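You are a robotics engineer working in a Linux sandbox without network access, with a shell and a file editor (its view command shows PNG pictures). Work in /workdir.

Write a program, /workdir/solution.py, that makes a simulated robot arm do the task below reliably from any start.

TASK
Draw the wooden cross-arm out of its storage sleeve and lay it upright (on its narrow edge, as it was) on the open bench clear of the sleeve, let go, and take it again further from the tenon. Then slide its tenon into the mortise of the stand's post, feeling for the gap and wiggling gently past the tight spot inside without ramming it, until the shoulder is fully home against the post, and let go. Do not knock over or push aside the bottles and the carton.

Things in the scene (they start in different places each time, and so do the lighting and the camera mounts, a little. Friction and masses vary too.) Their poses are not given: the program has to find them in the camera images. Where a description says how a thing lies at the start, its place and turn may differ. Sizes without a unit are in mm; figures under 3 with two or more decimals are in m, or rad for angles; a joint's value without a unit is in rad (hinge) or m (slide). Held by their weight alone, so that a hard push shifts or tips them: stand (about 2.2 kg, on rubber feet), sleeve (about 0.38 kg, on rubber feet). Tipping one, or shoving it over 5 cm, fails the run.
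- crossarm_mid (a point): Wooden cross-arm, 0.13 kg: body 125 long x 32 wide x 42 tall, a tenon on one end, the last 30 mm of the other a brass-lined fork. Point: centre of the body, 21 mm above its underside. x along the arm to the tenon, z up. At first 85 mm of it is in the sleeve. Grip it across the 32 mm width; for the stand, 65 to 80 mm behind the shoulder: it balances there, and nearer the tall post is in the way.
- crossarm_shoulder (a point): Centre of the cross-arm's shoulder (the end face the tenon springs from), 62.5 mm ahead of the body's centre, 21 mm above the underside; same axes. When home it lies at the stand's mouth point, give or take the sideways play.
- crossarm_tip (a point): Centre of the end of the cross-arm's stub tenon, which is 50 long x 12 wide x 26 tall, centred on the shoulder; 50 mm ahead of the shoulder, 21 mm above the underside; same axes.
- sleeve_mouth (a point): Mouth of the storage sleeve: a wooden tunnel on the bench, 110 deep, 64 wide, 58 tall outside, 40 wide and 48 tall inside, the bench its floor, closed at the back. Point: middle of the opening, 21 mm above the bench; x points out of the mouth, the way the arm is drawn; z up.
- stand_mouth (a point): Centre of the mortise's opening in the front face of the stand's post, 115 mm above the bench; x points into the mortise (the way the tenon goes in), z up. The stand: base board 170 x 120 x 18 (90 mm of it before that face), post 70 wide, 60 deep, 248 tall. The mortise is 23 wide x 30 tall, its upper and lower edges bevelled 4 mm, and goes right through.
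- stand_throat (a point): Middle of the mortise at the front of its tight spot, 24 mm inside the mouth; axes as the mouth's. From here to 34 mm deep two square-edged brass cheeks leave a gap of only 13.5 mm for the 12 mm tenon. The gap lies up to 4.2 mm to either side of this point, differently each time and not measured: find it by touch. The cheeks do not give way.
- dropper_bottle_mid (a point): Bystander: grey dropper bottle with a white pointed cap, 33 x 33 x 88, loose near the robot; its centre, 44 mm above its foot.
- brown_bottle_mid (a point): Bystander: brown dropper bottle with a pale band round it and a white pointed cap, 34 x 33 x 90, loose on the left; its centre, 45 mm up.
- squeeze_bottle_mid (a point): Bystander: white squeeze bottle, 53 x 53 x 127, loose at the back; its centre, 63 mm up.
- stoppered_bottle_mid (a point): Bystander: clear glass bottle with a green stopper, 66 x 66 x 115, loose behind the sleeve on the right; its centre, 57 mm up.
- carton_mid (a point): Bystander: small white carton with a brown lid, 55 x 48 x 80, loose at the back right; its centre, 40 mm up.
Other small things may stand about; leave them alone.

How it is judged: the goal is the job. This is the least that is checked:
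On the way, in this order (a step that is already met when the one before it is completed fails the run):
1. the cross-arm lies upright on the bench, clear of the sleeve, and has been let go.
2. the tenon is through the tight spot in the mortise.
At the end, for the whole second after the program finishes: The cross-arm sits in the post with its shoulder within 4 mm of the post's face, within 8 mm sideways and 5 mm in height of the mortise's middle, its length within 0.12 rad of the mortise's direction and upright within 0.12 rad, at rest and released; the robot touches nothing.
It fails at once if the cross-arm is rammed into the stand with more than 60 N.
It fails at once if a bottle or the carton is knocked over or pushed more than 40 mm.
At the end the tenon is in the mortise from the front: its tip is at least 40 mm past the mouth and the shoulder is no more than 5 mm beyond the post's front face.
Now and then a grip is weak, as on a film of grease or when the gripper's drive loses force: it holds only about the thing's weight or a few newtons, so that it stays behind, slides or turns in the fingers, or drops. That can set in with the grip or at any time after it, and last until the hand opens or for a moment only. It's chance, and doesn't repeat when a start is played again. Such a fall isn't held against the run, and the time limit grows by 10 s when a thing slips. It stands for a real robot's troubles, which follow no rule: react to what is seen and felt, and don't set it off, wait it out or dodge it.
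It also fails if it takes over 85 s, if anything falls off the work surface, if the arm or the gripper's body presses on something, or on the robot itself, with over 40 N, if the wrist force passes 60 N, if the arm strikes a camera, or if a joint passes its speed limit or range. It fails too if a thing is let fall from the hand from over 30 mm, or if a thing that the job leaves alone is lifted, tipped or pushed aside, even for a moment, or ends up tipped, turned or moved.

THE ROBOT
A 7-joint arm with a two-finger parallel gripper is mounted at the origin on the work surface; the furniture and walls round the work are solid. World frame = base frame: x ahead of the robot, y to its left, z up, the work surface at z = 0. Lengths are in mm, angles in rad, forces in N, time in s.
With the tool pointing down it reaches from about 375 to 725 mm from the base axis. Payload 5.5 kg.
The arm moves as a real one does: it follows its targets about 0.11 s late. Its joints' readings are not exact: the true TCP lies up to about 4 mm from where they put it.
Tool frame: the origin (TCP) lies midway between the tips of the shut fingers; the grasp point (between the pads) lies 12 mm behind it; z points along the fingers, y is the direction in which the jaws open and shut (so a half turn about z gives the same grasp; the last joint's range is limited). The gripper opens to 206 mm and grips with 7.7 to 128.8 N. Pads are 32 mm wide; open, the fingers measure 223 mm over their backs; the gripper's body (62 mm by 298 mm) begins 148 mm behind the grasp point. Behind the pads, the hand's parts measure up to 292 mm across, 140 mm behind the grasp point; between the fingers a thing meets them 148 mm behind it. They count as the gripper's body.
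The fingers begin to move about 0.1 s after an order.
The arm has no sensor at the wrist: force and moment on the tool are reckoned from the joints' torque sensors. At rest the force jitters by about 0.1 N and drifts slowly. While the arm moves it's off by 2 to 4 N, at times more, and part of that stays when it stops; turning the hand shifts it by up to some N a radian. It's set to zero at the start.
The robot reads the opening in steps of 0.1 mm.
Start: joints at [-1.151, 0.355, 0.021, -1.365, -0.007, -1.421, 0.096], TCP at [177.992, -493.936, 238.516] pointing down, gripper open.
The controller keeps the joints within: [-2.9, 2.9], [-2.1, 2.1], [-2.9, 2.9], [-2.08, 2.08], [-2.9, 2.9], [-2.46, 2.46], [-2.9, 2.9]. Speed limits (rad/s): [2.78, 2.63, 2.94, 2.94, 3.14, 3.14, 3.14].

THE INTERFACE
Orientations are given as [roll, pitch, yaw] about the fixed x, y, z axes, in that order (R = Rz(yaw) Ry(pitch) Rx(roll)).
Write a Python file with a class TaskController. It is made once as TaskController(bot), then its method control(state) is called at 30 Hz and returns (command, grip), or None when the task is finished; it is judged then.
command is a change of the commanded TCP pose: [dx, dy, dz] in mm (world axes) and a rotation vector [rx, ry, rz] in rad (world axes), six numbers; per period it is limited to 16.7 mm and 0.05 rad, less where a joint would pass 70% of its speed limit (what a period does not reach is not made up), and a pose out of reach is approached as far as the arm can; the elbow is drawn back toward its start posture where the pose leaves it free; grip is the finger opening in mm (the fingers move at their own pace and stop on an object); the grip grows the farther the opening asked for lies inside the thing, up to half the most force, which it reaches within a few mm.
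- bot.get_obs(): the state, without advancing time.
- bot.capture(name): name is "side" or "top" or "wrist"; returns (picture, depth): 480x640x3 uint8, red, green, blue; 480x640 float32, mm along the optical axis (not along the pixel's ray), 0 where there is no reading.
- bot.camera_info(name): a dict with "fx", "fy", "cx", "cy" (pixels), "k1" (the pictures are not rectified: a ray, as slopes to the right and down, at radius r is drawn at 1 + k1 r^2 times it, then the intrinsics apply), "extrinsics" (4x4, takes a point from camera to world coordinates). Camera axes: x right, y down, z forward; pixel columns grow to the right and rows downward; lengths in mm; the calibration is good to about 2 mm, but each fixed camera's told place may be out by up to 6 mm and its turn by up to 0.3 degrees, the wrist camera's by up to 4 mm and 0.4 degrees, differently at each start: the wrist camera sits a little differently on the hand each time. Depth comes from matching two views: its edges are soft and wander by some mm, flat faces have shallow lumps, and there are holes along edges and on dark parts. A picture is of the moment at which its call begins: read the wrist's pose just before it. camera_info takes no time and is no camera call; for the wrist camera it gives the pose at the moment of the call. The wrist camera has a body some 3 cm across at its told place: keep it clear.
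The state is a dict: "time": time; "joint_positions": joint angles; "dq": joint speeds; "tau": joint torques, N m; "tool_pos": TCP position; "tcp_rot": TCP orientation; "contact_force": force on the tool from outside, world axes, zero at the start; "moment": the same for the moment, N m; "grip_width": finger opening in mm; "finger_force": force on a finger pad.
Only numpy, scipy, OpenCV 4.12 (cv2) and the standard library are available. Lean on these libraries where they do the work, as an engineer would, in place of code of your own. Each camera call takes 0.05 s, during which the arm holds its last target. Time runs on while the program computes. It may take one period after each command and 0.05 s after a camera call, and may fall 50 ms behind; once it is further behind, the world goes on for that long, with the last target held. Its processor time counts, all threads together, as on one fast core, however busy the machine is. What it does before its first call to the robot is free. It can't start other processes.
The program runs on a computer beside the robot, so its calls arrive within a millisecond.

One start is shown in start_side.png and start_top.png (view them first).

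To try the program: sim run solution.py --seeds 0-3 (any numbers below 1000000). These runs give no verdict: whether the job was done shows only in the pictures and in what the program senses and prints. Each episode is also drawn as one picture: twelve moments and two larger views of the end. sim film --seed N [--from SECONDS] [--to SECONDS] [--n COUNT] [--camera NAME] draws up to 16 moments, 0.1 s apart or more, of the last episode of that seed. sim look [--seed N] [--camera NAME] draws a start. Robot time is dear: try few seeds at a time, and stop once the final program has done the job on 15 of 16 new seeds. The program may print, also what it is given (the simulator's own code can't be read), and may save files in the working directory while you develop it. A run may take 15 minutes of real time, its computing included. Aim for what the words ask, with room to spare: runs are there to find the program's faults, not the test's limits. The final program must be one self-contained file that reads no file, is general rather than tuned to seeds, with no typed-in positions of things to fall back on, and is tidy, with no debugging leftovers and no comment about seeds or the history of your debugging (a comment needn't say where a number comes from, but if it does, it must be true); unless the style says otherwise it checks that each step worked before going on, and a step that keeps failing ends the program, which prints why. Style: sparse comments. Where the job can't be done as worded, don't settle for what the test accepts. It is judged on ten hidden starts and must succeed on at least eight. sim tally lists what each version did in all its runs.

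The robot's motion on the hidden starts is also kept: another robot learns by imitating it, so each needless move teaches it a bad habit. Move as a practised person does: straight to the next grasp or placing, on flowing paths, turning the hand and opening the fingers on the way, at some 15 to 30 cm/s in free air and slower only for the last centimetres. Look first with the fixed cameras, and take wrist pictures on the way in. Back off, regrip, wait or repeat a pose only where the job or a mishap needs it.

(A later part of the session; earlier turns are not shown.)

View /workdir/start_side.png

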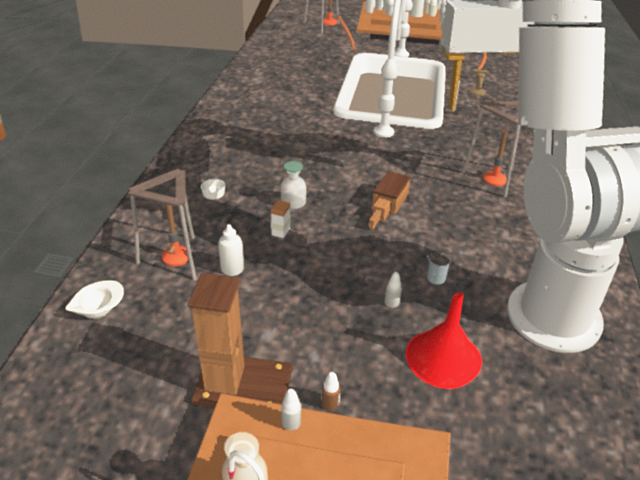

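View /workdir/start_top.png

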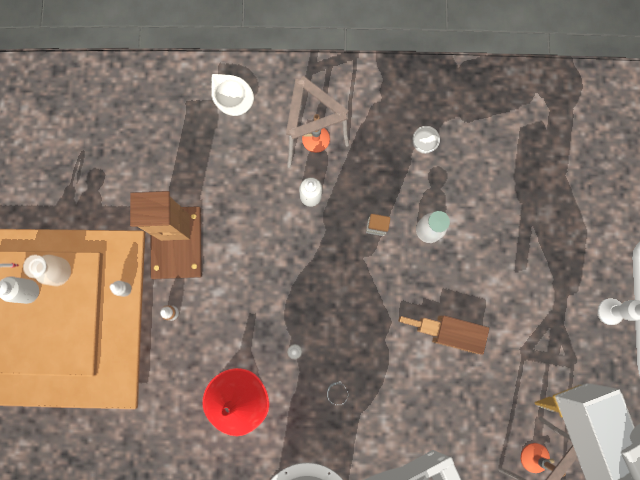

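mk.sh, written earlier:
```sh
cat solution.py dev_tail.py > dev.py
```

```bash
cd /workdir && cat -n solution.py | sed -n 1,480p
```

```bash
cd /workdir && cat -n solution.py | sed -n 480,1000p
```

```bash
cd /workdir && cat dev_tail.py mk.sh fault.py; sim tally | tail -40
```

```text
     1	"""Draw the cross-arm from its sleeve, regrip it on the bench and fit it into the stand.
     2	
     3	Frames are 4x4 matrices in mm: the cross-arm's lies at its shoulder, the sleeve's and the stand's at
     4	their mouths, the hand's at the TCP with z up the fingers and x toward the wrist camera.
     5	A pose is the same as a vector [x, y, z, roll, pitch, yaw].
     6	"""
     7	from itertools import product
     8	
     9	import cv2
    10	import numpy as np
    11	from scipy.interpolate import BSpline
    12	from scipy.ndimage import correlate1d
    13	from scipy.spatial.transform import Rotation
    14	from scipy.stats import theilslopes
    15	
    16	cv2.setNumThreads(1)
    17	
    18	DT = 1 / 30
    19	CELL, MAP_ORIGIN, MAP_SHAPE = 2.5, np.array([150.0, -650.0]), (300, 500)
    20	TURN_RADIUS = 190.0  # mm of path that one radian of turning counts for
    21	SHOULDER_HEIGHT, WRIST_TO_TCP, ARM_SPAN = 286.0, 450.0, (442.0, 775.0)  # of the robot
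    22	MARGIN = 22.0
    23	
    24	OPEN, SHUT = 60.0, 26.0
    25	FRONT_GRIP, BALANCE_GRIP = 14.0, 72.0  # behind the shoulder
    26	GRIP_HEIGHT = 11.0  # of the fingertips above the cross-arm's underside
    27	DRAW_LIFT, LAID_GAP = 2.7, 42.0  # above the bench; between fork and sleeve
    28	ENTRY, THROAT, HOME = -14.0, 24.0, 50.0  # depths of the tenon's tip in the mortise
    29	PRESS, SEAT = 3.5, 5.0  # N, on the cheeks and on the post's face
    30	CREEP = 4.5  # mm/s
    31	TRIES = 6
    32	
    33	
    34	class Failure(Exception):
    35	    """The job cannot go on."""
    36	
    37	
    38	class Mishap(Exception):
    39	    """A step went wrong and has to be taken up again."""
    40	
    41	
    42	# ---------------------------------------------------------------- geometry
    43	
    44	def frame(x=0.0, y=0.0, z=0.0, roll=0.0, pitch=0.0, yaw=0.0):
    45	    T = np.eye(4)
    46	    T[:3, :3] = Rotation.from_euler("xyz", [roll, pitch, yaw]).as_matrix()
    47	    T[:3, 3] = x, y, z
    48	    return T
    49	
    50	
    51	def vector(T, near_yaw=0.0):
    52	    pose = np.r_[T[:3, 3], Rotation.from_matrix(T[:3, :3]).as_euler("xyz")]
    53	    pose[5] = near_yaw + (pose[5] - near_yaw + np.pi) % (2 * np.pi) - np.pi
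    54	    return pose
    55	
    56	
    57	def apply(T, points):
    58	    return np.asarray(points) @ T[:3, :3].T + T[:3, 3]
    59	
    60	
    61	def between(A, B):
    62	    """Frame B as seen from frame A."""
    63	    return np.linalg.solve(A, B)
    64	
    65	
    66	def raised(pose, dz):
    67	    return pose + [0, 0, dz, 0, 0, 0]
    68	
    69	
    70	def forward(T):
    71	    return np.r_[T[:2, 0], 0, 0, 0, 0]
    72	
    73	
    74	def grid(xs, ys, z, step):
    75	    axes = [np.linspace(a, b, int(np.ceil((b - a) / step)) + 1) for a, b in (xs, ys)]
    76	    return np.array([(x, y, z) for x, y in product(*axes)], float)
    77	
    78	
    79	def ramp(value, low, high):
    80	    t = np.clip((value - low) / (high - low), 0, 1)
    81	    return t * t * (3 - 2 * t)
    82	
    83	
    84	def beyond(value, band):
    85	    return value - np.clip(value, -band, band)
    86	
    87	
    88	# ---------------------------------------------------------------- perception
    89	
    90	class Model:
    91	    """Upper faces (xs, ys, z) of a thing, and their edges (xs, ys, z, outward normal, drop)."""
    92	
    93	    def __init__(self, faces, edges):
    94	        self.faces = np.vstack([grid(*face, 3.0) for face in faces])
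    95	        rows = np.array([np.r_[point, normal, 0, drop]
    96	                         for xs, ys, z, normal, drop in edges for point in grid(xs, ys, z, 2.5)])
    97	        self.edges, self.normals, self.drops = rows[:, :3], rows[:, 3:6], rows[:, 6]
    98	        self.top = self.faces[:, 2].max()
    99	
   100	
   101	def both_sides(xs, y, z, drop):
   102	    return [(xs, (s * y, s * y), z, (0, s), drop) for s in (-1, 1)]
   103	
   104	
   105	def arm_model(w, h, tenon_w, tenon_h):
   106	    """The cross-arm by the half widths and half heights of its body and its tenon."""
   107	    return Model(
   108	        [((-90, -6), (6 - w, w - 6), h), ((8, 44), (4 - tenon_w, tenon_w - 4), tenon_h)],
   109	        both_sides((-120, -5), w, h, 24) + both_sides((7, 46), tenon_w, tenon_h, 22)
   110	        + [((0, 0), (3 - w, w - 3), h, (1, 0), h - tenon_h),
   111	           ((50, 50), (3 - tenon_w, tenon_w - 3), tenon_h, (1, 0), 22)]
   112	        + [((-125, -125), (y, y + 6), h, (-1, 0), 24) for y in (2 - w, w - 8)])
   113	
   114	
   115	ARM, ARM_ON_SIDE = arm_model(16, 21, 6, 13), arm_model(21, 16, 13, 6)
   116	SLEEVE = Model([((-100, -8), (-24, 24), 37)],
   117	               both_sides((-105, -5), 32, 37, 30)
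   118	               + [((0, 0), (-28, 28), 37, (1, 0), 16), ((-110, -110), (-28, 28), 37, (-1, 0), 30)])
   119	BOARD = Model([((-82, -12), (-42, 42), -97)],
   120	              both_sides((-84, 70), 60, -97, 18) + [((-90, -90), (-54, 54), -97, (-1, 0), 18)])
   121	
   122	
   123	class View:
   124	    """One depth picture with its camera's pose."""
   125	
   126	    def __init__(self, info, depth, offset):
   127	        self.depth, self.k1 = depth, info["k1"]
   128	        self.focal, self.centre = np.array([info["fx"], info["fy"]]), np.array([info["cx"], info["cy"]])
   129	        self.pose = np.array(info["extrinsics"], float)
   130	        self.pose[:3, 3] -= offset
   131	
   132	    def cloud(self, step, mask=True):
   133	        v, u = step * np.array(np.nonzero(((self.depth > 0) & mask)[::step, ::step]))
   134	        drawn = (np.c_[u, v] - self.centre) / self.focal
   135	        r = np.linspace(0, 1.1, 100)
   136	        stretch = 1 + self.k1 * r * r
   137	        slope = drawn / np.interp(np.hypot(*drawn.T), r * stretch, stretch)[:, None]
   138	        return apply(self.pose, np.c_[slope, np.ones(len(u))] * self.depth[v, u, None])
   139	
   140	    def scenery(self):
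   141	        """The cloud without the hand and the false points along its outline."""
   142	        hand = ((self.depth > 0) & (self.depth < 285)).astype(np.uint8)
   143	        return self.cloud(2, cv2.dilate(hand, np.ones((21, 21), np.uint8)) == 0)
   144	
   145	    def heights_toward(self, T, points):
   146	        """Height in frame T of what the camera sees toward each point (NaN if nothing)."""
   147	        to_camera = between(self.pose, T)
   148	        p = apply(to_camera, points)
   149	        slope = p[..., :2] / np.maximum(p[..., 2:], 1)
   150	        r2 = np.sum(slope ** 2, axis=-1, keepdims=True)
   151	        pixel = np.rint(slope * (1 + self.k1 * r2) * self.focal + self.centre).astype(int)
   152	        inside = np.clip(pixel, 0, np.array(self.depth.shape[::-1]) - 1)
   153	        depth = self.depth[inside[..., 1], inside[..., 0]].astype(float)
   154	        depth[(depth == 0) | np.any(pixel != inside, axis=-1) | (r2[..., 0] > 1.2)] = np.nan
   155	        return apply(np.linalg.inv(to_camera), p * (depth / p[..., 2])[..., None])[..., 2]
   156	
   157	    def bench(self):
   158	        """Height and tilt with which this picture shows the bench."""
   159	        p = self.cloud(6)
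   160	        p = p[np.abs(p[:, 2]) < 25]
   161	        if len(p) < 200:
   162	            return np.eye(4)
   163	        A = np.c_[p[:, :2], np.ones(len(p))]
   164	        c = np.array([0, 0, np.median(p[:, 2])])
   165	        for tolerance in (10, 6, 4):
   166	            near = np.abs(A @ c - p[:, 2]) < tolerance
   167	            c = np.linalg.lstsq(A[near], p[near, 2], rcond=None)[0]
   168	        return frame(z=c[2], roll=c[1], pitch=-c[0])
   169	
   170	
   171	def robust_solve(A, b, scale):
   172	    """Reweighted least squares; what the data leave open stays at zero."""
   173	    weights = np.ones(len(b))
   174	    for width in (4 * scale, 2 * scale, scale, scale):
   175	        x = np.linalg.solve((A.T * weights) @ A + 0.05 * np.eye(A.shape[1]), (A.T * weights) @ b)
   176	        weights = 1 / (1 + ((A @ x - b) / width) ** 2) ** 2
   177	    return x, np.abs(A @ x - b) < 2 * scale
   178	
   179	
   180	def edge_offsets(view, T, model, reach):
   181	    """How far outside each of the model's edge points the depth drops away (NaN if it does not)."""
   182	    steps = np.arange(-reach - 4, reach + 4.1, 0.5)
   183	    profiles = model.edges[:, None] + steps[:, None] * model.normals[:, None]
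   184	    height = view.heights_toward(T, profiles) - model.edges[:, 2:]
   185	    level = -model.drops[:, None] / 2
   186	    score = correlate1d(1.0 * (height > level) - (height <= level), [1] * 8 + [0] + [-1] * 8, mode="constant")
   187	    score[correlate1d(1.0 * (height > 6), np.ones(21), mode="constant") > 0] = 0
   188	    best = score.max(axis=1, keepdims=True)
   189	    peak = score == best
   190	    offset = (peak * steps).sum(axis=1) / peak.sum(axis=1)
   191	    offset[(best[:, 0] < 11) | (peak.sum(axis=1) > 6)] = np.nan
   192	    # Where a side face is in view, the level is crossed part of the way down that face.
   193	    eye = between(T, view.pose)[:3, 3] - model.edges
   194	    return offset + level[:, 0] * np.maximum(np.sum(eye * model.normals, axis=1), 0) / eye[:, 2]
   195	
   196	
   197	def fit(view, T, model, reach=10, pitch=False, ends=3):
   198	    """Refine frame T against a wrist picture. Returns it with its support, or T and 0."""
   199	    guess = T
   200	    for reach, tolerance in ((reach, 12), (5, 5), (3, 3)):
   201	        rise = view.heights_toward(T, model.faces) - model.faces[:, 2]
   202	        on = np.abs(rise) < tolerance
   203	        if on.sum() < 25:
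   204	            return guess, 0
   205	        A = np.c_[np.ones(on.sum()), model.faces[on, 0] / 50 * pitch]
   206	        (dz, tilt), _ = robust_solve(A, rise[on], 1.0)
   207	        T = T @ frame(z=dz, pitch=-tilt / 50)
   208	
   209	        offset = edge_offsets(view, T, model, reach)
   210	        found = np.isfinite(offset)
   211	        p, n = model.edges[found], model.normals[found]
   212	        A = np.c_[n[:, :2], (p[:, 0] * n[:, 1] - p[:, 1] * n[:, 0]) / 50]
   213	        (dx, dy, turn), good = robust_solve(A, offset[found], 1.2)
   214	        T = T @ frame(dx, dy, yaw=turn / 50)
   215	    if np.count_nonzero(n[good, 0]) < ends or np.count_nonzero(n[good, 1]) < 15 or good.mean() < 0.6:
   216	        return guess, 0
   217	    return T, good.sum()
   218	
   219	
   220	def fit_level(view, T, model, reach=12):
   221	    """Like fit, for a thing that stands level with the bench."""
   222	    x, y, z, _, _, yaw = vector(T)
   223	    level, support = fit(view, frame(x, y, z, *vector(view.bench())[3:]) @ frame(yaw=yaw), model, reach)
   224	    return (level if support else T), support
   225	
   226	
   227	def top_line(along, height):
   228	    """Height at zero and pitch of a straight ridge."""
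   229	    every = max(1, len(along) // 120)
   230	    line = theilslopes(height[::every], along[::every], method="joint")
   231	    return line.intercept, -np.arctan(line.slope)
   232	
   233	
   234	def fit_held(view, hand, in_hand):
   235	    """Where the cross-arm sits in the fingers, however it has slid or turned there."""
   236	    x, y, _, _, _, yaw = vector(in_hand)
   237	    p = apply(np.linalg.inv(hand), view.cloud(3))
   238	    p = p[(np.abs(p[:, 1]) < 8) & (np.abs(p[:, 2] - 10) < 55)
   239	          & (p[:, 0] > max(x - 90, -35)) & (p[:, 0] < x - 8)]
   240	    if len(p) < 20:
   241	        return in_hand, 0
   242	    top, pitch = top_line(p[:, 0], p[:, 2])
   243	    guess = frame(0, y, top, 0, pitch, yaw) @ frame(x, 0, -21)
   244	    arm, support = fit(view, hand @ guess, ARM, 20, pitch=True, ends=0)
   245	    return (between(hand, arm) if support else in_hand), support
   246	
   247	
   248	def camera_error(view, hand, width):
   249	    """Error of the wrist camera's told place, in the hand's frame, from where it shows the fingers."""
   250	    p = apply(np.linalg.inv(hand), view.cloud(2))
   251	    x, y, _ = p[(p[:, 2] > 25) & (p[:, 2] < 75)].T
   252	    pads = [y[(np.abs(x - 2) < 8) & (np.abs(y - side * width / 2) < 8)] for side in (-1, 1)]
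   253	    if min(map(len, pads)) < 20:
   254	        return np.zeros(3)
   255	    middle = (np.median(pads[0]) + np.median(pads[1])) / 2
   256	    fronts = x[(np.abs(np.abs(y - middle) - width / 2 - 4.5) < 2.5) & (np.abs(x - 15) < 9)]
   257	    return np.array([np.median(fronts) - 15 if len(fronts) > 20 else 0, middle, 0])
   258	
   259	
   260	def cells(points):
   261	    index = np.rint((points[..., :2] - MAP_ORIGIN) / CELL).astype(int)
   262	    index = np.clip(index, 0, np.array(MAP_SHAPE) - 1)
   263	    return index[..., 0], index[..., 1]
   264	
   265	
   266	def height_map(points):
   267	    """Height of each cell of the bench, negative where it is not seen."""
   268	    heights = np.full(MAP_SHAPE, -1, np.float32)
   269	    np.maximum.at(heights, cells(points), np.maximum(points[:, 2], 0).astype(np.float32))
   270	    heights[[0, -1]] = heights[:, [0, -1]] = -1
   271	    heights = np.where(heights < 0, cv2.dilate(heights, np.ones((3, 3), np.uint8)), heights)
   272	    return cv2.medianBlur(heights, 3)
   273	
   274	
   275	def height_at(heights, T, xs, ys):
   276	    return np.median(heights[cells(apply(T, grid(xs, ys, 0, 4)))])
   277	
   278	
   279	def slabs(heights, z, tolerance):
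   280	    """Flat tops at height z as (frame, length, width), each in its four turns."""
   281	    mask = (np.abs(heights - z) < tolerance).astype(np.uint8)
   282	    mask = cv2.morphologyEx(mask, cv2.MORPH_OPEN, cv2.getStructuringElement(cv2.MORPH_ELLIPSE, (7, 7)))
   283	    for contour in cv2.findContours(mask, cv2.RETR_EXTERNAL, cv2.CHAIN_APPROX_NONE)[0]:
   284	        centre, size, angle = cv2.minAreaRect((contour[:, 0, ::-1] * CELL + MAP_ORIGIN).astype(np.float32))
   285	        for k in range(4):
   286	            yield frame(*centre, yaw=np.radians(angle + 90 * k)), size[k % 2], size[1 - k % 2]
   287	
   288	
   289	def best_match(candidates, limit, name):
   290	    misfit, T = min(candidates, key=lambda c: c[0], default=(np.inf, None))
   291	    if misfit > limit:
   292	        raise Failure(f"the {name} is not seen")
   293	    return T
   294	
   295	
   296	def find_sleeve(heights):
   297	    return best_match([
   298	        (abs(length - 110) + abs(width - 64) + abs(height_at(heights, T, (62, 88), (-9, 9)) - 42),
   299	         T @ frame(55, 0, 21)) for T, length, width in slabs(heights, 58, 9)], 45, "sleeve")
   300	
   301	
   302	def find_stand(heights):
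   303	    def board_misfit(T):
   304	        return sum(abs(height_at(heights, T, (-110, -70), ys) - 18) for ys in ((-50, -20), (20, 50)))
   305	
   306	    return best_match([(abs(depth - 60) + abs(width - 70) + 2 * board_misfit(T), T @ frame(-30, 0, 115))
   307	                       for T, depth, width in slabs(heights, 248, 14)], 70, "stand")
   308	
   309	
   310	def find_arm(view, obstacles):
   311	    """Search a wrist picture, taken from above it, for the cross-arm. Returns (frame, model) or None."""
   312	    p = view.scenery()
   313	    p = p[(p[:, 2] > 15) & (p[:, 2] < 145)]
   314	    heights = height_map(p[obstacles.distance(p) > 8])
   315	    mask = cv2.morphologyEx((heights > 15).astype(np.uint8), cv2.MORPH_OPEN, np.ones((3, 3), np.uint8))
   316	    count, labels, stats, _ = cv2.connectedComponentsWithStats(mask)
   317	    best, most = None, 35
   318	    for label in sorted(range(1, count), key=lambda i: -stats[i, cv2.CC_STAT_AREA])[:2]:
   319	        xy = np.argwhere(labels == label) * CELL + MAP_ORIGIN
   320	        if len(xy) < 60:
   321	            continue
   322	        centre = xy.mean(axis=0)
   323	        axis = np.linalg.svd(xy - centre, full_matrices=False)[2][0]
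   324	        for direction in (axis, -axis):
   325	            along = (xy - centre) @ direction
   326	            top, pitch = top_line(along, heights[labels == label])
   327	            ridge = frame(*centre, top, 0, pitch, np.arctan2(direction[1], direction[0]))
   328	            for model, shoulder in product((ARM, ARM_ON_SIDE), (along.max() - 50, along.min() + 125)):
   329	                T, support = fit(view, ridge @ frame(shoulder, 0, -model.top), model, 14, pitch=True)
   330	                if support > most:
   331	                    best, most = (T, model), support
   332	    return best
   333	
   334	
   335	# ---------------------------------------------------------------- planning
   336	
   337	ARM_POINTS = np.vstack([grid((-125, 0), (-16, 16), -21, 16), grid((12, 50), (-6, 6), -13, 12)])
   338	HAND_POINTS = np.vstack([grid((-16, 16), (-40, 40), 0, 20),  # fingertips
   339	                         grid((-31, 31), (-149, 149), 152, 31),  # gripper's body
   340	                         grid((57, 87), (4, 34), 240, 30)])  # wrist camera
   341	
   342	
   343	class Obstacles:
   344	    """Distance from everything on the bench but the cross-arm."""
   345	
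   346	    def __init__(self, heights, sleeve, stand):
   347	        # What is very high is the robot itself. Bottles read low, as their caps are thin.
   348	        heights = cv2.morphologyEx(np.where(heights < 275, heights, 0), cv2.MORPH_OPEN, np.ones((3, 3), np.uint8))
   349	        heights = np.where(heights > 28, np.maximum(heights + 15, 100), 30 * (heights > 12)).astype(np.float32)
   350	        for T, xs, ys, z in ((sleeve, (-124, 14), (-46, 46), 0), (sleeve, (0, 54), (-30, 30), 0),
   351	                             (sleeve, (40, 102), (-20, 20), 0), (sleeve, (-110, 0), (-32, 32), 58),
   352	                             (stand, (-104, 94), (-74, 74), 0), (stand, (-90, 80), (-60, 60), 18),
   353	                             (stand, (0, 60), (-35, 35), 248)):
   354	            corners = apply(T, [(xs[i], ys[j], 0) for i, j in ((0, 0), (0, 1), (1, 1), (1, 0))])
   355	            cv2.fillConvexPoly(heights, np.column_stack(cells(corners)[::-1]).astype(np.int32), z)
   356	        self.tops = np.r_[20, 40:160:10, 175, 200, 225, 250, 290].astype(np.float32)
   357	        self.layers = np.stack([
   358	            cv2.distanceTransform((heights <= below).astype(np.uint8), cv2.DIST_L2, 5).clip(0, 200) * CELL
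   359	            for below in np.r_[0, self.tops[:-1]]], axis=-1)
   360	
   361	    def distance(self, points):
   362	        above = np.maximum(points[..., 2:] - self.tops, 0)
   363	        return np.sqrt((self.layers[cells(points)] ** 2 + above ** 2).min(axis=-1))
   364	
   365	    def shortfall(self, poses, points, margin=MARGIN):
   366	        """Summed lack of room and of reach over hand poses, for points that move with the hand."""
   367	        poses = np.atleast_2d(poses)
   368	        turns = Rotation.from_euler("xyz", poses[:, 3:]).as_matrix()
   369	        room = self.distance(points @ turns.transpose(0, 2, 1) + poses[:, None, :3]).min(axis=1)
   370	        span = np.linalg.norm(poses[:, :3] + WRIST_TO_TCP * turns[:, :, 2] - [0, 0, SHOULDER_HEIGHT], axis=1)
   371	        return np.sum(np.maximum(margin - room, 0) ** 2 + 20 * np.abs(span - np.clip(span, *ARM_SPAN)))
   372	
   373	
   374	def curve(points, count=120):
   375	    """Smooth path from the first pose to the last, drawn toward those in between."""
   376	    degree = min(3, len(points) - 1)
   377	    knots = np.r_[[0] * degree, np.linspace(0, 1, len(points) - degree + 1), [1] * degree]
   378	    return BSpline(knots, np.array(points), degree)(np.linspace(0, 1, count))
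   379	
   380	
   381	def arc_steps(path):
   382	    return np.linalg.norm(np.diff(path, axis=0) * np.repeat([1, TURN_RADIUS], 3), axis=1) + 1e-6
   383	
   384	
   385	def cheapest(options, penalty):
   386	    """Of (path, extra cost) pairs, the path for which length, extra cost and penalty are least."""
   387	    best, least = None, np.inf
   388	    for cost, path in sorted(((arc_steps(p).sum() + extra, p) for p, extra in options), key=lambda c: c[0]):
   389	        if cost >= least:
   390	            break
   391	        cost += penalty(path)
   392	        if cost < least:
   393	            best, least = path, cost
   394	    return best
   395	
   396	
   397	def carried(in_hand, points=ARM_POINTS):
   398	    return np.vstack([HAND_POINTS, apply(in_hand, points)])
   399	
   400	
   401	def laying_pose(bench, arm, in_hand, near_yaw):
   402	    """Hand pose that holds the cross-arm level, just above the bench, under the given frame."""
   403	    x, y, _, _, _, yaw = vector(arm)
   404	    return vector(bench @ frame(x, y, 22.5, yaw=yaw) @ np.linalg.inv(in_hand), near_yaw)
   405	
   406	
   407	def laying_shortfall(obstacles, pose, in_hand):
   408	    regrip = frame(*pose) @ in_hand @ frame(-BALANCE_GRIP, 0, GRIP_HEIGHT - 21)
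   409	    return 4 * (obstacles.shortfall(pose, carried(in_hand)) + obstacles.shortfall(vector(regrip), HAND_POINTS))
   410	
   411	
   412	def plan_draw(obstacles, sleeve, start, in_hand):
   413	    """Straight out of the sleeve or, if something is in the way, turning as early as its play allows."""
   414	    x, y, _, _, _, yaw = vector(sleeve, start[5])
   415	    first = between(sleeve, frame(*start) @ in_hand)[0, 3] - 125
   416	    rear = np.linspace(first, max(LAID_GAP, first + 20), 70)
   417	    inside = (np.hypot(rear, 12) - rear) / 2
   418	    lift = DRAW_LIFT * ramp(rear - first, 0, 10) - (DRAW_LIFT - 0.6) * ramp(rear - rear[-1], -12, 0)
   419	    easing_in = ramp(rear - first, 0, min(30, rear[-1] - first))
   420	
   421	    def route(turn, play, aside):
   422	        angle = turn * np.tanh(play / inside / max(abs(turn), 0.01)) * easing_in
   423	        across = aside * ramp(rear, 8, rear[-1]) - inside * np.tan(angle) / 2
   424	        place = x + 1j * y + np.exp(1j * yaw) * (rear + 1j * across + (125 - in_hand[0, 3]) * np.exp(1j * angle))
   425	        path = np.column_stack([place.real, place.imag, start[2] + lift, 0 * rear, 0 * rear, yaw + angle])
   426	        return path + np.outer(1 - easing_in, start - path[0]), 12 * play
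   427	
   428	    front = carried(in_hand, ARM_POINTS[ARM_POINTS[:, 0] > -20])
   429	    options = [route(*c) for c in product(np.linspace(-0.8, 0.8, 9), (2.5, 5, 8), (0, -25, 25, -60, 60))]
   430	    return cheapest(options, lambda path: (
   431	        obstacles.shortfall(path[9::3], front) + laying_shortfall(obstacles, path[-1], in_hand)))
   432	
   433	
   434	def plan_carry(obstacles, stand, start, goal, in_hand):
   435	    """Up from the bench and round the post, so that the tip arrives in line with the mortise."""
   436	    tip_in_hand = apply(in_hand, (50, 0, 0))
   437	    first, last = (np.r_[apply(frame(*pose), tip_in_hand), pose[3:]] for pose in (start, goal))
   438	    axis = forward(stand)
   439	
   440	    def route(rise, back, round_about, turned):
   441	        lined_up = raised(last - back * axis, 20 + rise)
   442	        up = raised(first, max(0.8 * (lined_up[2] - first[2]), 20))
   443	        middle = (first + lined_up) / 2
   444	        if round_about:
   445	            middle[:2] = (first - max((first - lined_up) @ axis, 0) * axis)[:2]
   446	        middle[2], middle[5] = lined_up[2] + 5, first[5] + turned * (last[5] - first[5])
   447	        path = curve([first, up, middle, lined_up, raised(last - min(20, back / 2) * axis, 2), last], 96)
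   448	        path[:, :3] -= Rotation.from_euler("xyz", path[:, 3:]).apply(tip_in_hand)
   449	        return path, 100 * (back < 40)
   450	
   451	    options = [route(*c) for c in product((0, 25, 50), (18, 45, 70), (False, True), (0.3, 0.6, 0.9))]
   452	    points = carried(in_hand)
   453	    return cheapest(options, lambda path: obstacles.shortfall(path[2:-10:2], points))
   454	
   455	
   456	def plan_put_down(obstacles, bench, start, in_hand):
   457	    arm, points = frame(*start) @ in_hand, carried(in_hand)
   458	
   459	    def route(ahead, aside, turn):
   460	        goal = laying_pose(bench, arm @ frame(ahead - 60, aside, yaw=turn) @ frame(60), in_hand, start[5])
   461	        return curve([start, raised(goal, max(start[2] - goal[2], 30)), raised(goal, 25), goal], 48), 0
   462	
   463	    options = [route(*c) for c in product((0, -50, -100, -150, 50), (0, -50, 50, -100, 100), (0, -0.6, 0.6))]
   464	    return cheapest(options, lambda path: (
   465	        obstacles.shortfall(path[3::3], points) + laying_shortfall(obstacles, path[-1], in_hand)))
   466	
   467	
   468	def schedule(path, speed, end_speed, accel=650.0, brake=380.0):
   469	    """One pose per period along the path, each with the length of path that is left."""
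   470	    ds = arc_steps(path)
   471	    s = np.r_[0, np.cumsum(ds)]
   472	    heading = np.diff(path[:, :3], axis=0) / ds[:, None]
   473	    bend = np.linalg.norm(np.diff(heading, axis=0), axis=1) / np.maximum(ds[1:], 0.5)
   474	    v = np.r_[0, np.minimum(speed, np.sqrt(accel / (bend + 1e-9))), end_speed]
   475	    for i in range(len(ds)):
   476	        v[i + 1] = min(v[i + 1], np.sqrt(v[i] ** 2 + 2 * accel * ds[i]))
   477	    for i in reversed(range(len(ds))):
   478	        v[i] = min(v[i], np.sqrt(v[i + 1] ** 2 + 2 * brake * ds[i]))
   479	    t = np.r_[0, np.cumsum(2 * ds / (v[1:] + v[:-1]))]
   480	    along = np.interp(np.linspace(0, t[-1], int(np.ceil(t[-1] / DT)) + 1)[1:], t, s)
```

```text
   480	    along = np.interp(np.linspace(0, t[-1], int(np.ceil(t[-1] / DT)) + 1)[1:], t, s)
   481	    return zip(np.column_stack([np.interp(along, s, c) for c in path.T]), s[-1] - along)
   482	
   483	
   484	# ---------------------------------------------------------------- control
   485	
   486	class TaskController:
   487	    def __init__(self, bot):
   488	        self.bot = bot
   489	        self.state = self.target = None
   490	        self.sleeve = self.stand = self.arm = self.in_hand = None
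   491	        self.heights = self.obstacles = None
   492	        self.near_views = []
   493	        self.grip = OPEN
   494	        self.camera_error = np.zeros(3)
   495	        self.mean_force = np.zeros(3)
   496	        self.weak_for = 0.0
   497	        self.drawn = self.stand_seen = False
   498	        self.aimed = self.free_force = self.load = None
   499	        self.script = self.job()
   500	
   501	    def control(self, state):
   502	        self.state = state
   503	        self.mean_force += 0.1 * (state["contact_force"] - self.mean_force)
   504	        try:
   505	            return next(self.script, None)
   506	        except Failure as reason:
   507	            print(f"Stopped: {reason}.")
   508	            return None
   509	
   510	    def job(self):
   511	        self.survey()
   512	        for _ in range(TRIES):
   513	            try:
   514	                if not self.drawn:
   515	                    yield from self.take(FRONT_GRIP)
   516	                    yield from self.draw()
   517	                yield from self.take(self.free_grip())
   518	                if self.in_mortise():
   519	                    yield from self.level()
   520	                else:
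   521	                    yield from self.carry()
   522	                yield from self.enter()
   523	                yield from self.slide_home()
   524	                yield from self.ease_down()
   525	                yield from self.leave()
   526	                print("Done: the cross-arm is home in the post.")
   527	                return
   528	            except Mishap as mishap:
   529	                trouble = str(mishap)
   530	                print(f"Recovering: {trouble}.")
   531	                yield from self.recover()
   532	        raise Failure(f"no success in {TRIES} tries; in the last {trouble}")
   533	
   534	    # ---- sensing
   535	
   536	    def hand(self):
   537	        return frame(*self.state["tool_pos"], *self.state["tcp_rot"]) @ frame(roll=np.pi)
   538	
   539	    def look(self, name="wrist"):
   540	        self.state = self.bot.get_obs()
   541	        offset = self.hand()[:3, :3] @ self.camera_error if name == "wrist" else 0
   542	        return View(self.bot.camera_info(name), self.bot.capture(name)[1], offset)
   543	
   544	    def survey(self):
   545	        self.target = vector(self.hand())
   546	        top = self.look("top")
   547	        self.heights = height_map(apply(np.linalg.inv(top.bench()), top.cloud(1)))
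   548	        self.sleeve, self.stand = find_sleeve(self.heights), find_stand(self.heights)
   549	        self.arm = self.sleeve @ frame(40)
   550	        self.camera_error = camera_error(self.look(), self.hand(), self.state["grip_width"])
   551	
   552	    def map_obstacles(self):
   553	        """The top camera's map, bettered by the wrist pictures taken on the way to the sleeve."""
   554	        while self.near_views:
   555	            view = self.near_views.pop(0)
   556	            near = height_map(apply(np.linalg.inv(view.bench()), view.scenery()))
   557	            self.heights = np.where(near < 0, self.heights, near)
   558	        self.obstacles = Obstacles(self.heights, self.sleeve, self.stand)
   559	
   560	    def tip(self):
   561	        """Pose of the tenon's tip in the stand's frame."""
   562	        arm = self.arm if self.in_hand is None else self.hand() @ self.in_hand
   563	        return vector(between(self.stand, arm @ frame(50)))
   564	
   565	    def in_mortise(self):
   566	        depth, y, z = self.tip()[:3]
   567	        return depth > 2 and abs(y) < 12 and abs(z) < 12
   568	
   569	    def holding(self):
   570	        return self.in_hand is not None and self.state["grip_width"] > (SHUT + 32) / 2
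   571	
   572	    def check_held(self):
   573	        if not self.holding():
   574	            raise Mishap("the cross-arm left the fingers")
   575	
   576	    def check_firm(self):
   577	        self.check_held()
   578	        weak = self.grip == SHUT and self.state["finger_force"] < 30
   579	        self.weak_for = self.weak_for + DT if weak else 0.0
   580	        if self.weak_for > 0.2:
   581	            raise Mishap("the grip is weak")
   582	
   583	    def track_held(self, view):
   584	        """Update the cross-arm's place in the fingers; returns how far its tip has moved there."""
   585	        before = self.in_hand
   586	        self.in_hand, support = fit_held(view, self.hand(), before)
   587	        if not support:
   588	            raise Mishap("the cross-arm is not seen in the fingers")
   589	        return np.linalg.norm(apply(self.in_hand, (50, 0, 0)) - apply(before, (50, 0, 0)))
   590	
   591	    def check_balanced(self):
   592	        x, _, z, _, pitch, _ = vector(self.in_hand)
   593	        if not 65 <= x <= 80 or z < -2 or abs(pitch) > 0.1:
   594	            raise Mishap("the cross-arm sits badly in the fingers")
   595	
   596	    # ---- moving
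   597	
   598	    def step(self, pose):
   599	        turn = Rotation.from_euler("xyz", pose[3:]) * Rotation.from_euler("xyz", self.target[3:]).inv()
   600	        shift, turn = pose[:3] - self.target[:3], turn.as_rotvec()
   601	        share = 1 / max(1, np.linalg.norm(shift) / 16, np.linalg.norm(turn) / 0.049)
   602	        self.target = self.target + share * (pose - self.target)
   603	        return share * np.r_[shift, turn], self.grip
   604	
   605	    def follow(self, path, speed, end_speed=0.0, looks=(), aim=None, check=None):
   606	        """Move along a path. At each of looks (mm of path left) aim() may name a better goal."""
   607	        wanted, easing, shift = np.zeros((3, 6))
   608	        for pose, left in schedule(path, speed, end_speed):
   609	            if check:
   610	                check()
   611	            jolt = self.state["contact_force"] - self.mean_force
   612	            opposed = jolt @ (pose + shift - self.target)[:3] < 0
   613	            if np.linalg.norm(jolt) > (18 if opposed else 35):
   614	                yield from self.give_way(jolt)
   615	                raise Mishap("the hand met something")
   616	            if any(mark >= left for mark in looks):
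   617	                looks = [mark for mark in looks if mark < left]
   618	                goal = aim()
   619	                if goal is not None:
   620	                    wanted = goal - path[-1]
   621	            easing += 0.35 * (wanted - easing)
   622	            shift += 0.35 * (easing - shift)
   623	            yield self.step(pose + shift)
   624	        while not end_speed and arc_steps([shift, wanted])[0] > 0.3:
   625	            shift += 0.35 * (wanted - shift)
   626	            yield self.step(path[-1] + shift)
   627	
   628	    def give_way(self, force):
   629	        pose = vector(self.hand(), self.target[5]) + np.r_[3 * force / np.linalg.norm(force), 0, 0, 0]
   630	        for _ in range(6):
   631	            yield self.step(pose)
   632	
   633	    def wait(self, done, limit):
   634	        deadline = self.state["time"] + limit
   635	        while not done() and self.state["time"] < deadline:
   636	            yield self.step(self.target)
   637	        return done()
   638	
   639	    def arrive(self, tolerance, limit=0.5):
   640	        yield from self.wait(lambda: np.linalg.norm(self.state["tool_pos"] - self.target[:3]) < tolerance, limit)
   641	
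   642	    def loosen(self):
   643	        self.grip = self.state["grip_width"] - 0.2
   644	
   645	    def release(self):
   646	        if self.in_hand is not None:
   647	            self.arm, self.in_hand = self.hand() @ self.in_hand, None
   648	        self.grip = OPEN
   649	        if not (yield from self.wait(lambda: self.state["grip_width"] > 44, 1.5)):
   650	            raise Failure("the fingers do not open")
   651	
   652	    def hand_pose(self, T):
   653	        pose = vector(T, self.target[5])
   654	        pose[3] = 0
   655	        return pose
   656	
   657	    def grasp_pose(self, behind):
   658	        bearing = np.arctan2(self.arm[1, 3], self.arm[0, 3])
   659	        pose = vector(self.arm @ frame(-behind, 0, GRIP_HEIGHT - 21), bearing)
   660	        pose[3:5] = 0, pose[4] * self.in_mortise()
   661	        if pose[2] < GRIP_HEIGHT + 9 and abs(vector(self.arm)[4]) < 0.04:
   662	            pose[2] = GRIP_HEIGHT
   663	        return pose
   664	
   665	    def tip_pose(self, depth, y=0.0, z=0.0, pitch=0.0, yaw=0.0):
   666	        """Hand pose that puts the tenon's tip at a pose in the stand's frame."""
   667	        tip, in_hand = self.stand @ frame(depth, y, z, 0, pitch, yaw), self.in_hand @ frame(50)
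   668	        pose = self.hand_pose(tip @ np.linalg.inv(in_hand))
   669	        pose[:3] += tip[:3, 3] - apply(frame(*pose), in_hand[:3, 3])
   670	        return pose
   671	
   672	    # ---- the steps
   673	
   674	    def free_grip(self):
   675	        """The balance grip, unless the hand has no room there."""
   676	        return min((BALANCE_GRIP, 78, 105, 40, FRONT_GRIP), key=lambda behind: (
   677	            self.obstacles.shortfall(self.grasp_pose(behind), HAND_POINTS, 10) * 3 + abs(behind - BALANCE_GRIP)))
   678	
   679	    def take(self, behind):
   680	        seen = []
   681	
   682	        def aim():
   683	            view = self.look()
   684	            if self.obstacles is None:
   685	                self.near_views.append(view)
   686	            if not self.drawn and not seen:
   687	                sleeve, support = fit_level(view, self.sleeve, SLEEVE, 14)
   688	                if support:
   689	                    self.arm, self.sleeve = sleeve @ between(self.sleeve, self.arm), sleeve
   690	            if abs(vector(self.arm)[4]) < 0.04 and not self.in_mortise():
   691	                self.arm, support = fit_level(view, self.arm, ARM)
   692	            else:
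   693	                self.arm, support = fit(view, self.arm, ARM, pitch=True, ends=0)
   694	            if support:
   695	                seen.append(True)
   696	            return self.grasp_pose(behind)
   697	
   698	        def check():
   699	            if not seen and between(self.arm, self.hand())[2, 3] < 70:
   700	                raise Mishap("the cross-arm is not where it was expected")
   701	
   702	        start, goal = self.target, self.grasp_pose(behind)
   703	        if between(self.arm, self.hand())[2, 3] < 21:
   704	            yield from self.follow(curve([start, goal]), 150)
   705	        else:
   706	            span = goal - start
   707	            via = []
   708	            if np.hypot(*span[:2]) > 150:
   709	                via = [raised(start + span * [0.1, 0.1, 0, 0, 0, 0.03], 40), start + span * [1, 1, 0, 1, 1, 0.92]]
   710	            path = curve([start, *via, raised(goal, min(130, -span[2])), raised(goal, 50), goal])
   711	            yield from self.follow(path, 300, looks=(230, 125), aim=aim, check=check)
   712	        yield from self.arrive(3.5)
   713	        self.grip, self.free_force = SHUT, self.state["contact_force"].copy()
   714	        yield self.step(raised(self.target, np.clip(self.state["tool_pos"][2] - self.target[2], 0, 2)))
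   715	        gripped = yield from self.wait(lambda: self.state["finger_force"] > 30, 0.7)
   716	        x, _, z, _, pitch, _ = vector(between(self.hand(), self.arm))
   717	        self.in_hand, self.weak_for = frame(x, 0, z, pitch=pitch), 0.0
   718	        if not gripped or abs(self.state["grip_width"] - 32) > 2:
   719	            raise Mishap("the fingers did not get a firm grip")
   720	
   721	    def draw(self):
   722	        def aim():
   723	            nominal = self.in_hand
   724	            self.track_held(self.look())
   725	            if self.in_hand[0, 3] < nominal[0, 3] - 5:
   726	                raise Mishap("the cross-arm stays behind in the sleeve")
   727	            self.in_hand = nominal
   728	
   729	        self.map_obstacles()
   730	        path = plan_draw(self.obstacles, self.sleeve, self.target, self.in_hand)
   731	        halfway = arc_steps(path).sum() - 45
   732	        yield from self.follow(path, 170, looks=(halfway,), aim=aim, check=self.check_held)
   733	        yield from self.arrive(2.0)
   734	        yield from self.release()
   735	
   736	        self.arm, support = fit_level(self.look(), self.arm, ARM, 16)
   737	        if not support or not self.clear_of_sleeve():
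   738	            raise Mishap("the cross-arm does not lie upright and clear of the sleeve")
   739	        self.drawn = True
   740	
   741	    def clear_of_sleeve(self):
   742	        x, y, _ = apply(between(self.sleeve, self.arm), ARM_POINTS).T
   743	        return np.hypot(beyond(x + 55, 55), beyond(y, 32)).min() > 20
   744	
   745	    def aim_at_mouth(self):
   746	        view = self.look()
   747	        self.track_held(view)
   748	        self.check_balanced()
   749	        self.stand, support = fit_level(view, self.stand, BOARD, 14)
   750	        self.stand_seen |= support > 0
   751	        return self.tip_pose(ENTRY)
   752	
   753	    def carry(self):
   754	        path = plan_carry(self.obstacles, self.stand, self.target, self.tip_pose(ENTRY), self.in_hand)
   755	        length = arc_steps(path).sum()
   756	        yield from self.follow(path, 270, 30, (length - 45, 190, 105, 35), self.aim_at_mouth, self.check_firm)
   757	        if not self.stand_seen:
   758	            raise Mishap("the wrist camera does not find the stand")
   759	
   760	    def start_feeling(self):
   761	        self.aimed = vector(between(self.stand, frame(*self.target) @ self.in_hand @ frame(50)))
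   762	        self.load = np.zeros(3)
   763	
   764	    def feel(self, speed, most_push, sideways=0.0, play=(0.8, 2)):
   765	        """One period of sliding along the mortise, giving way to what the tenon touches."""
   766	        self.check_firm()
   767	        force = self.stand[:3, :3].T @ (self.state["contact_force"] - self.free_force)
   768	        self.load += 0.6 * (force - self.load)
   769	        push = -self.load[0]
   770	        self.aimed[:3] += DT * np.array([
   771	            speed * np.clip(1.4 * (1 - push / most_push), -0.5, 1),
   772	            np.clip(sideways + 1.5 * beyond(self.load[1], play[0]), -6, 6),
   773	            np.clip(1.2 * beyond(self.load[2], play[1]), -6, 6)])
   774	        depth, y, z, _, pitch, yaw = self.aimed
   775	        return self.step(self.tip_pose(depth - 0.07 * np.clip(push - 1, 0, 30), y, z, pitch, yaw))
   776	
   777	    def resistance(self):
   778	        """The part of the push that rubbing on the mortise's walls does not explain."""
   779	        return -self.load[0] - 0.5 * np.hypot(*self.load[1:])
   780	
   781	    def slid(self):
   782	        before = self.in_hand
   783	        if self.track_held(self.look()) > 2.5:
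   784	            return True
   785	        self.in_hand = before
   786	        return False
   787	
   788	    def check_not_slid(self):
   789	        if self.slid():
   790	            raise Mishap("the cross-arm slid in the fingers")
   791	
   792	    def level(self):
   793	        """Raise a cross-arm that hangs by its tenon into line with the mortise."""
   794	        self.track_held(self.look())
   795	        self.start_feeling()
   796	        sag = self.aimed * [0, 0, 1, 0, 1, 0]
   797	        for share in np.diff((1 - np.cos(np.linspace(0, np.pi, int(25 + 120 * abs(sag[4]))))) / 2):
   798	            self.aimed -= share * sag
   799	            yield self.feel(CREEP, PRESS)
   800	        self.track_held(self.look())
   801	
   802	    def back_out(self):
   803	        clear = self.target - max(self.tip()[0] - ENTRY, 0) * forward(self.stand)
   804	        yield from self.follow(curve([self.target, clear]), 60, check=self.check_held)
   805	
   806	    def enter(self):
   807	        """Bring the tip through the mouth and up to the cheeks."""
   808	        for _ in range(3):
   809	            self.start_feeling()
   810	            inside = self.in_mortise()
   811	            looked, blocked = inside, 0.0
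   812	            if not inside:
   813	                self.free_force = self.state["contact_force"].copy()
   814	            while blocked < 1.5:
   815	                depth, y, z = self.tip()[:3]
   816	                if depth > THROAT - 4.5:
   817	                    return
   818	                if not looked and depth > ENTRY + 3:
   819	                    looked = True
   820	                    if self.slid():
   821	                        break
   822	                speed = 2 * CREEP if inside else np.interp(depth, (4, THROAT - 4.5), (28, CREEP))
   823	                if -8 < depth < 0:
   824	                    speed *= np.interp(max(abs(y) - 1, abs(z)), (2, 4), (1, 0.1))
   825	                if not inside and np.linalg.norm(self.load) < 2.5:
   826	                    self.free_force += 0.2 * self.stand[:3, :3] @ self.load
   827	                blocked += DT * max(beyond(-self.load[0], 2), 0)
   828	                yield self.feel(speed, SEAT)
   829	
   830	            yield from self.back_out()
   831	            yield from self.follow(curve([self.target, self.aim_at_mouth()]), 80, check=self.check_firm)
   832	            yield from self.arrive(1.5)
   833	        raise Mishap("the tenon does not enter the mortise")
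   834	
   835	    def slide_home(self):
   836	        """Press on lightly; where the cheeks stop the tip, swing it to and fro until it finds the gap."""
   837	        side, turns, seated, stop = 1, 0, 0, THROAT + 1
   838	        looks = [THROAT + 4, HOME - 13]
   839	        deadline = self.state["time"] + 22
   840	        while seated < 3:
   841	            depth, y, _ = self.tip()[:3]
   842	            if turns > 4 or depth > HOME + 6 or self.state["time"] > deadline:
   843	                raise Mishap("the tenon does not go home")
   844	            if looks and depth > looks[0]:
   845	                looks = [mark for mark in looks if mark > depth]
   846	                self.check_not_slid()
   847	
   848	            swing = 0.0
   849	            if depth > HOME - 6:
   850	                seated = seated + 1 if self.resistance() > SEAT - 1 else 0
   851	            elif self.resistance() > 0.8:
   852	                if side * y > (4.8 if turns < 2 else 6) or side * self.load[1] < -4:
   853	                    side, turns = -side, turns + 1
   854	                    self.check_not_slid()
   855	                swing = side * np.interp(self.resistance(), (0.8, 2), (0, 5))
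   856	                if self.resistance() > 2:
   857	                    stop = max(stop, depth)
   858	
   859	            if depth < stop + 2:
   860	                self.aimed[5] += swing * DT / (self.in_hand[0, 3] + 50)
   861	                yield self.feel(CREEP, PRESS, swing, (2.5, 2))
   862	            else:
   863	                self.aimed[5] -= np.clip(self.aimed[5], -0.035 * DT, 0.035 * DT)
   864	                speed = min(np.interp(depth - stop, (2, 7), (CREEP, 18)), np.interp(depth - HOME, (-10, -4), (18, CREEP)))
   865	                yield self.feel(speed, SEAT + 1)
   866	
   867	    def ease_down(self):
   868	        """Let the cross-arm sink in a loose grip until it hangs by its tenon; a drop would kick it out."""
   869	        self.start_feeling()
   870	        self.loosen()
   871	        depth, y, _, _, _, yaw = self.tip()
   872	        droop = 4 / (depth - 5)
   873	        hanging = self.stand @ frame(depth - 21 * droop, y, 2, 0, -droop, yaw) @ frame(-50)
   874	        height = (hanging @ np.linalg.inv(self.in_hand))[2, 3]
   875	        for tick in range(60):
   876	            if self.state["tool_pos"][2] < height + 1 or self.load[2] > 9:
   877	                break
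   878	            self.aimed[:3] -= min(12, 2 * tick) * DT * np.array([0.2, 0, 1])
   879	            yield self.feel(CREEP, PRESS, play=(10, 10))
   880	        self.in_hand = between(self.hand(), hanging)
   881	
   882	    def leave(self):
   883	        yield from self.release()
   884	        away = raised(self.target, 70) - 25 * forward(self.stand)
   885	        yield from self.follow(curve([self.target, raised(self.target, 45), away]), 220)
   886	        view = self.look()
   887	        self.stand, _ = fit_level(view, self.stand, BOARD)
   888	        self.arm, support = fit(view, self.arm, ARM, 14, pitch=True)
   889	        gap, y, z, _, pitch, yaw = vector(between(self.stand, self.arm))
   890	        print("final", support, gap, y, z, pitch, yaw)
   891	        if not support or gap < -4.8 or abs(y) > 7.5 or abs(z) > 5 or max(abs(pitch), abs(yaw)) > 0.12:
   892	            raise Mishap("the cross-arm does not sit home")
   893	
   894	    # ---- after a mishap
   895	
   896	    def recover(self):
   897	        """End with the hand open and the cross-arm at rest in a known place."""
   898	        for _ in range(3):
   899	            try:
   900	                if self.holding():
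   901	                    yield from self.put_down()
   902	                break
   903	            except Mishap as mishap:
   904	                print(f"Recovering: {mishap}.")
   905	        else:
   906	            raise Failure("the cross-arm cannot be put down")
   907	        lost = not self.holding()
   908	        yield from self.release()
   909	        if not lost:
   910	            yield from self.wait(lambda: self.state["grip_width"] > OPEN - 2, 0.4)
   911	            self.arm, support = fit(self.look(), self.arm, ARM, 16, pitch=True, ends=0 if self.in_mortise() else 3)
   912	            _, y, z, _, _, yaw = vector(between(self.arm, self.hand()))
   913	            lost = not support or abs(y) > 8 or abs(yaw) > 0.15 or z > 15
   914	        if lost:
   915	            yield from self.search()
   916	        self.drawn = self.drawn or self.clear_of_sleeve()
   917	
   918	    def put_down(self):
   919	        """Let the cross-arm hang in the mortise if it is deep enough there, or else lay it on free bench."""
   920	        def refit():
   921	            view = self.look()
   922	            self.in_hand, _ = fit_held(view, self.hand(), self.in_hand)
   923	            return view.bench()
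   924	
   925	        def aim():
   926	            self.loosen()
   927	            return laying_pose(refit(), place, self.in_hand, self.target[5])
   928	
   929	        bench = refit()
   930	        if self.in_mortise():
   931	            depth, _, _, _, pitch, _ = self.tip()
   932	            if pitch < -0.15:
   933	                return
   934	            if depth > THROAT + 8:
   935	                yield from self.ease_down()
   936	                return
   937	            yield from self.back_out()
   938	            bench = refit()
   939	        if apply(between(bench, self.hand() @ self.in_hand), ARM_POINTS)[:, 2].min() < 8:
   940	            return
   941	        path = plan_put_down(self.obstacles, bench, self.target, self.in_hand)
   942	        place = frame(*path[-1]) @ self.in_hand
   943	        yield from self.follow(path, 180, looks=(35,), aim=aim, check=self.check_held)
   944	        yield from self.arrive(2.0)
   945	
   946	    def search(self):
   947	        """Rise and look for the cross-arm, from further back if it is not in view."""
   948	        start = self.target
   949	        for back, height in ((40, 190), (130, 260)):
   950	            pose = np.r_[start[:2], height, 0, 0, start[5]] - back * forward(frame(*start))
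   951	            pose[:2] *= np.clip(np.hypot(*pose[:2]), 380, 630) / np.hypot(*pose[:2])
   952	            up = raised(self.target, max(0.8 * (height - self.target[2]), 0))
   953	            try:
   954	                yield from self.follow(curve([self.target, up, pose]), 250)
   955	            except Mishap as mishap:
   956	                raise Failure(mishap)
   957	            view = self.look()
   958	            self.stand, _ = fit_level(view, self.stand, BOARD)
   959	            self.map_obstacles()
   960	            found = find_arm(view, self.obstacles)
   961	            if found:
   962	                self.arm, model = found
   963	                if model is ARM_ON_SIDE:
   964	                    raise Failure("the cross-arm has fallen on its side")
   965	                return
   966	        raise Failure("the cross-arm is not to be found")
```

```text


import pickle as _pk, time as _tm
np.set_printoptions(precision=3, suppress=True, linewidth=200)
class _Bot:
    def __init__(s, bot): s.b = bot; s.pics = []
    def get_obs(s): return s.b.get_obs()
    def camera_info(s, n): return s.b.camera_info(n)
    def capture(s, n):
        st = s.b.get_obs(); i = s.b.camera_info(n); p, z = s.b.capture(n); s.pics.append(('', n, i, p, z.astype(np.float16), st)); s.pics = s.pics[-30:]; return p, z
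_Base = TaskController
def _wrap(name):
    f = getattr(_Base, name)
    def g(s, *a):
        print('  > %s %s t=%.2f' % (name, a, s.state['time']), 'ih', None if s.in_hand is None else vector(s.in_hand)[[0,2,4]].round(2), 'tip', s.tip()[[0,1,2,4,5]].round(2))
        r = yield from f(s, *a)
        print('        peak %.1f' % s._pk); s._pk = 0
        return r
    setattr(_Base, name, g)
for _n in 'take draw carry level enter slide_home ease_down leave recover put_down search'.split(): _wrap(_n)
class TaskController(_Base):
    def __init__(s, bot):
        super().__init__(_Bot(bot)); s._log = []; s._pk = 0; s._ih = np.eye(4)
    def control(s, st):
        s._pk = max(s._pk, np.linalg.norm(st['contact_force'] - s.mean_force))
        try:
            r = super().control(st)
        except Exception:
            import traceback; print(traceback.format_exc()); r = None
        s._log.append((dict(st), s.target.copy(), s.grip, s.stand, s.in_hand if s.in_hand is not None else s._ih, s.arm, s.sleeve)); s._ih = s._log[-1][4]
        if r is None or st['time'] > 83:
            fn = '/workdir/data/run_%d.pkl' % int(_tm.time() * 1000); _pk.dump((s._log, s.bot.pics), open(fn, 'wb')); print(fn, 'end', st['time'])
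            return None
        return r
cat solution.py dev_tail.py > dev.py
import sys
# usage: fault.py out phase delay kind duration
out,phase,delay,kind,dur=sys.argv[1:6]
t='''
_F={'t0':None}
_f=getattr(_Base,%r)
def _g(s,*a):
    if _F['t0'] is None: _F['t0']=s.state['time']+%s
    return (yield from _f(s,*a))
setattr(_Base,%r,_g)
_c=_Base.control
def _ctl(s,st):
    on=_F['t0'] is not None and _F['t0']<=st['time']<_F['t0']+%s
    if on and s.grip==OPEN: _F['t0']=-99; on=False
    kind=%r
    if on and kind=='fake': st=dict(st); st['finger_force']=5.5
    if on and kind=='open': st=dict(st); st['finger_force']=64.; st['grip_width']=31.8
    r=_c(s,st)
    if r is not None and on and kind=='open' and s.grip!=OPEN: r=(r[0],32.6)
    return r
_Base.control=_ctl
'''%(phase,delay,phase,dur,kind)
open(out,'w').write(open('solution.py').read()+open('dev_tail.py').read()+t)
versions 1-6: 15 runs
version 7, dev.py: 2 runs, on seeds 1-2; peak wrist force 19 N, highest fall 0 mm, largest shift of a thing to be left alone 0 mm
version 8, dev.py: 2 runs, on seeds 4-5; peak wrist force 11 N, highest fall 0 mm, largest shift of a thing to be left alone 0 mm
version 9, fa.py: 1 runs, on seeds 6; peak wrist force 19 N, highest fall 88 mm, largest shift of a thing to be left alone 0 mm
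version 10, fb.py: 1 runs, on seeds 7; peak wrist force 12 N, highest fall 1 mm, largest shift of a thing to be left alone 0 mm
version 11, fc.py: 1 runs, on seeds 8; peak wrist force 20 N, highest fall 1 mm, largest shift of a thing to be left alone 0 mm
version 12, fd.py: 1 runs, on seeds 9; peak wrist force 10 N, highest fall 0 mm, largest shift of a thing to be left alone 15 mm
version 13, dev.py: 4 runs, on seeds 102,108,112,128; peak wrist force 11 N, highest fall 0 mm, largest shift of a thing to be left alone 0 mm
version 14, dev.py: 2 runs, on seeds 9,102; peak wrist force 16 N, highest fall 0 mm, largest shift of a thing to be left alone 0 mm
version 15, fc.py: 1 runs, on seeds 12; peak wrist force 3 N, highest fall 45 mm, largest shift of a thing to be left alone 0 mm
version 16, fa.py: 1 runs, on seeds 10; peak wrist force 4 N, highest fall 85 mm, largest shift of a thing to be left alone 0 mm
version 17, fb.py: 1 runs, on seeds 11; peak wrist force 13 N, highest fall 107 mm, largest shift of a thing to be left alone 12 mm
version 18, fd.py: 1 runs, on seeds 13; peak wrist force 65 N, highest fall 10 mm, largest shift of a thing to be left alone 0 mm
The program as it stands hasn't run.
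```

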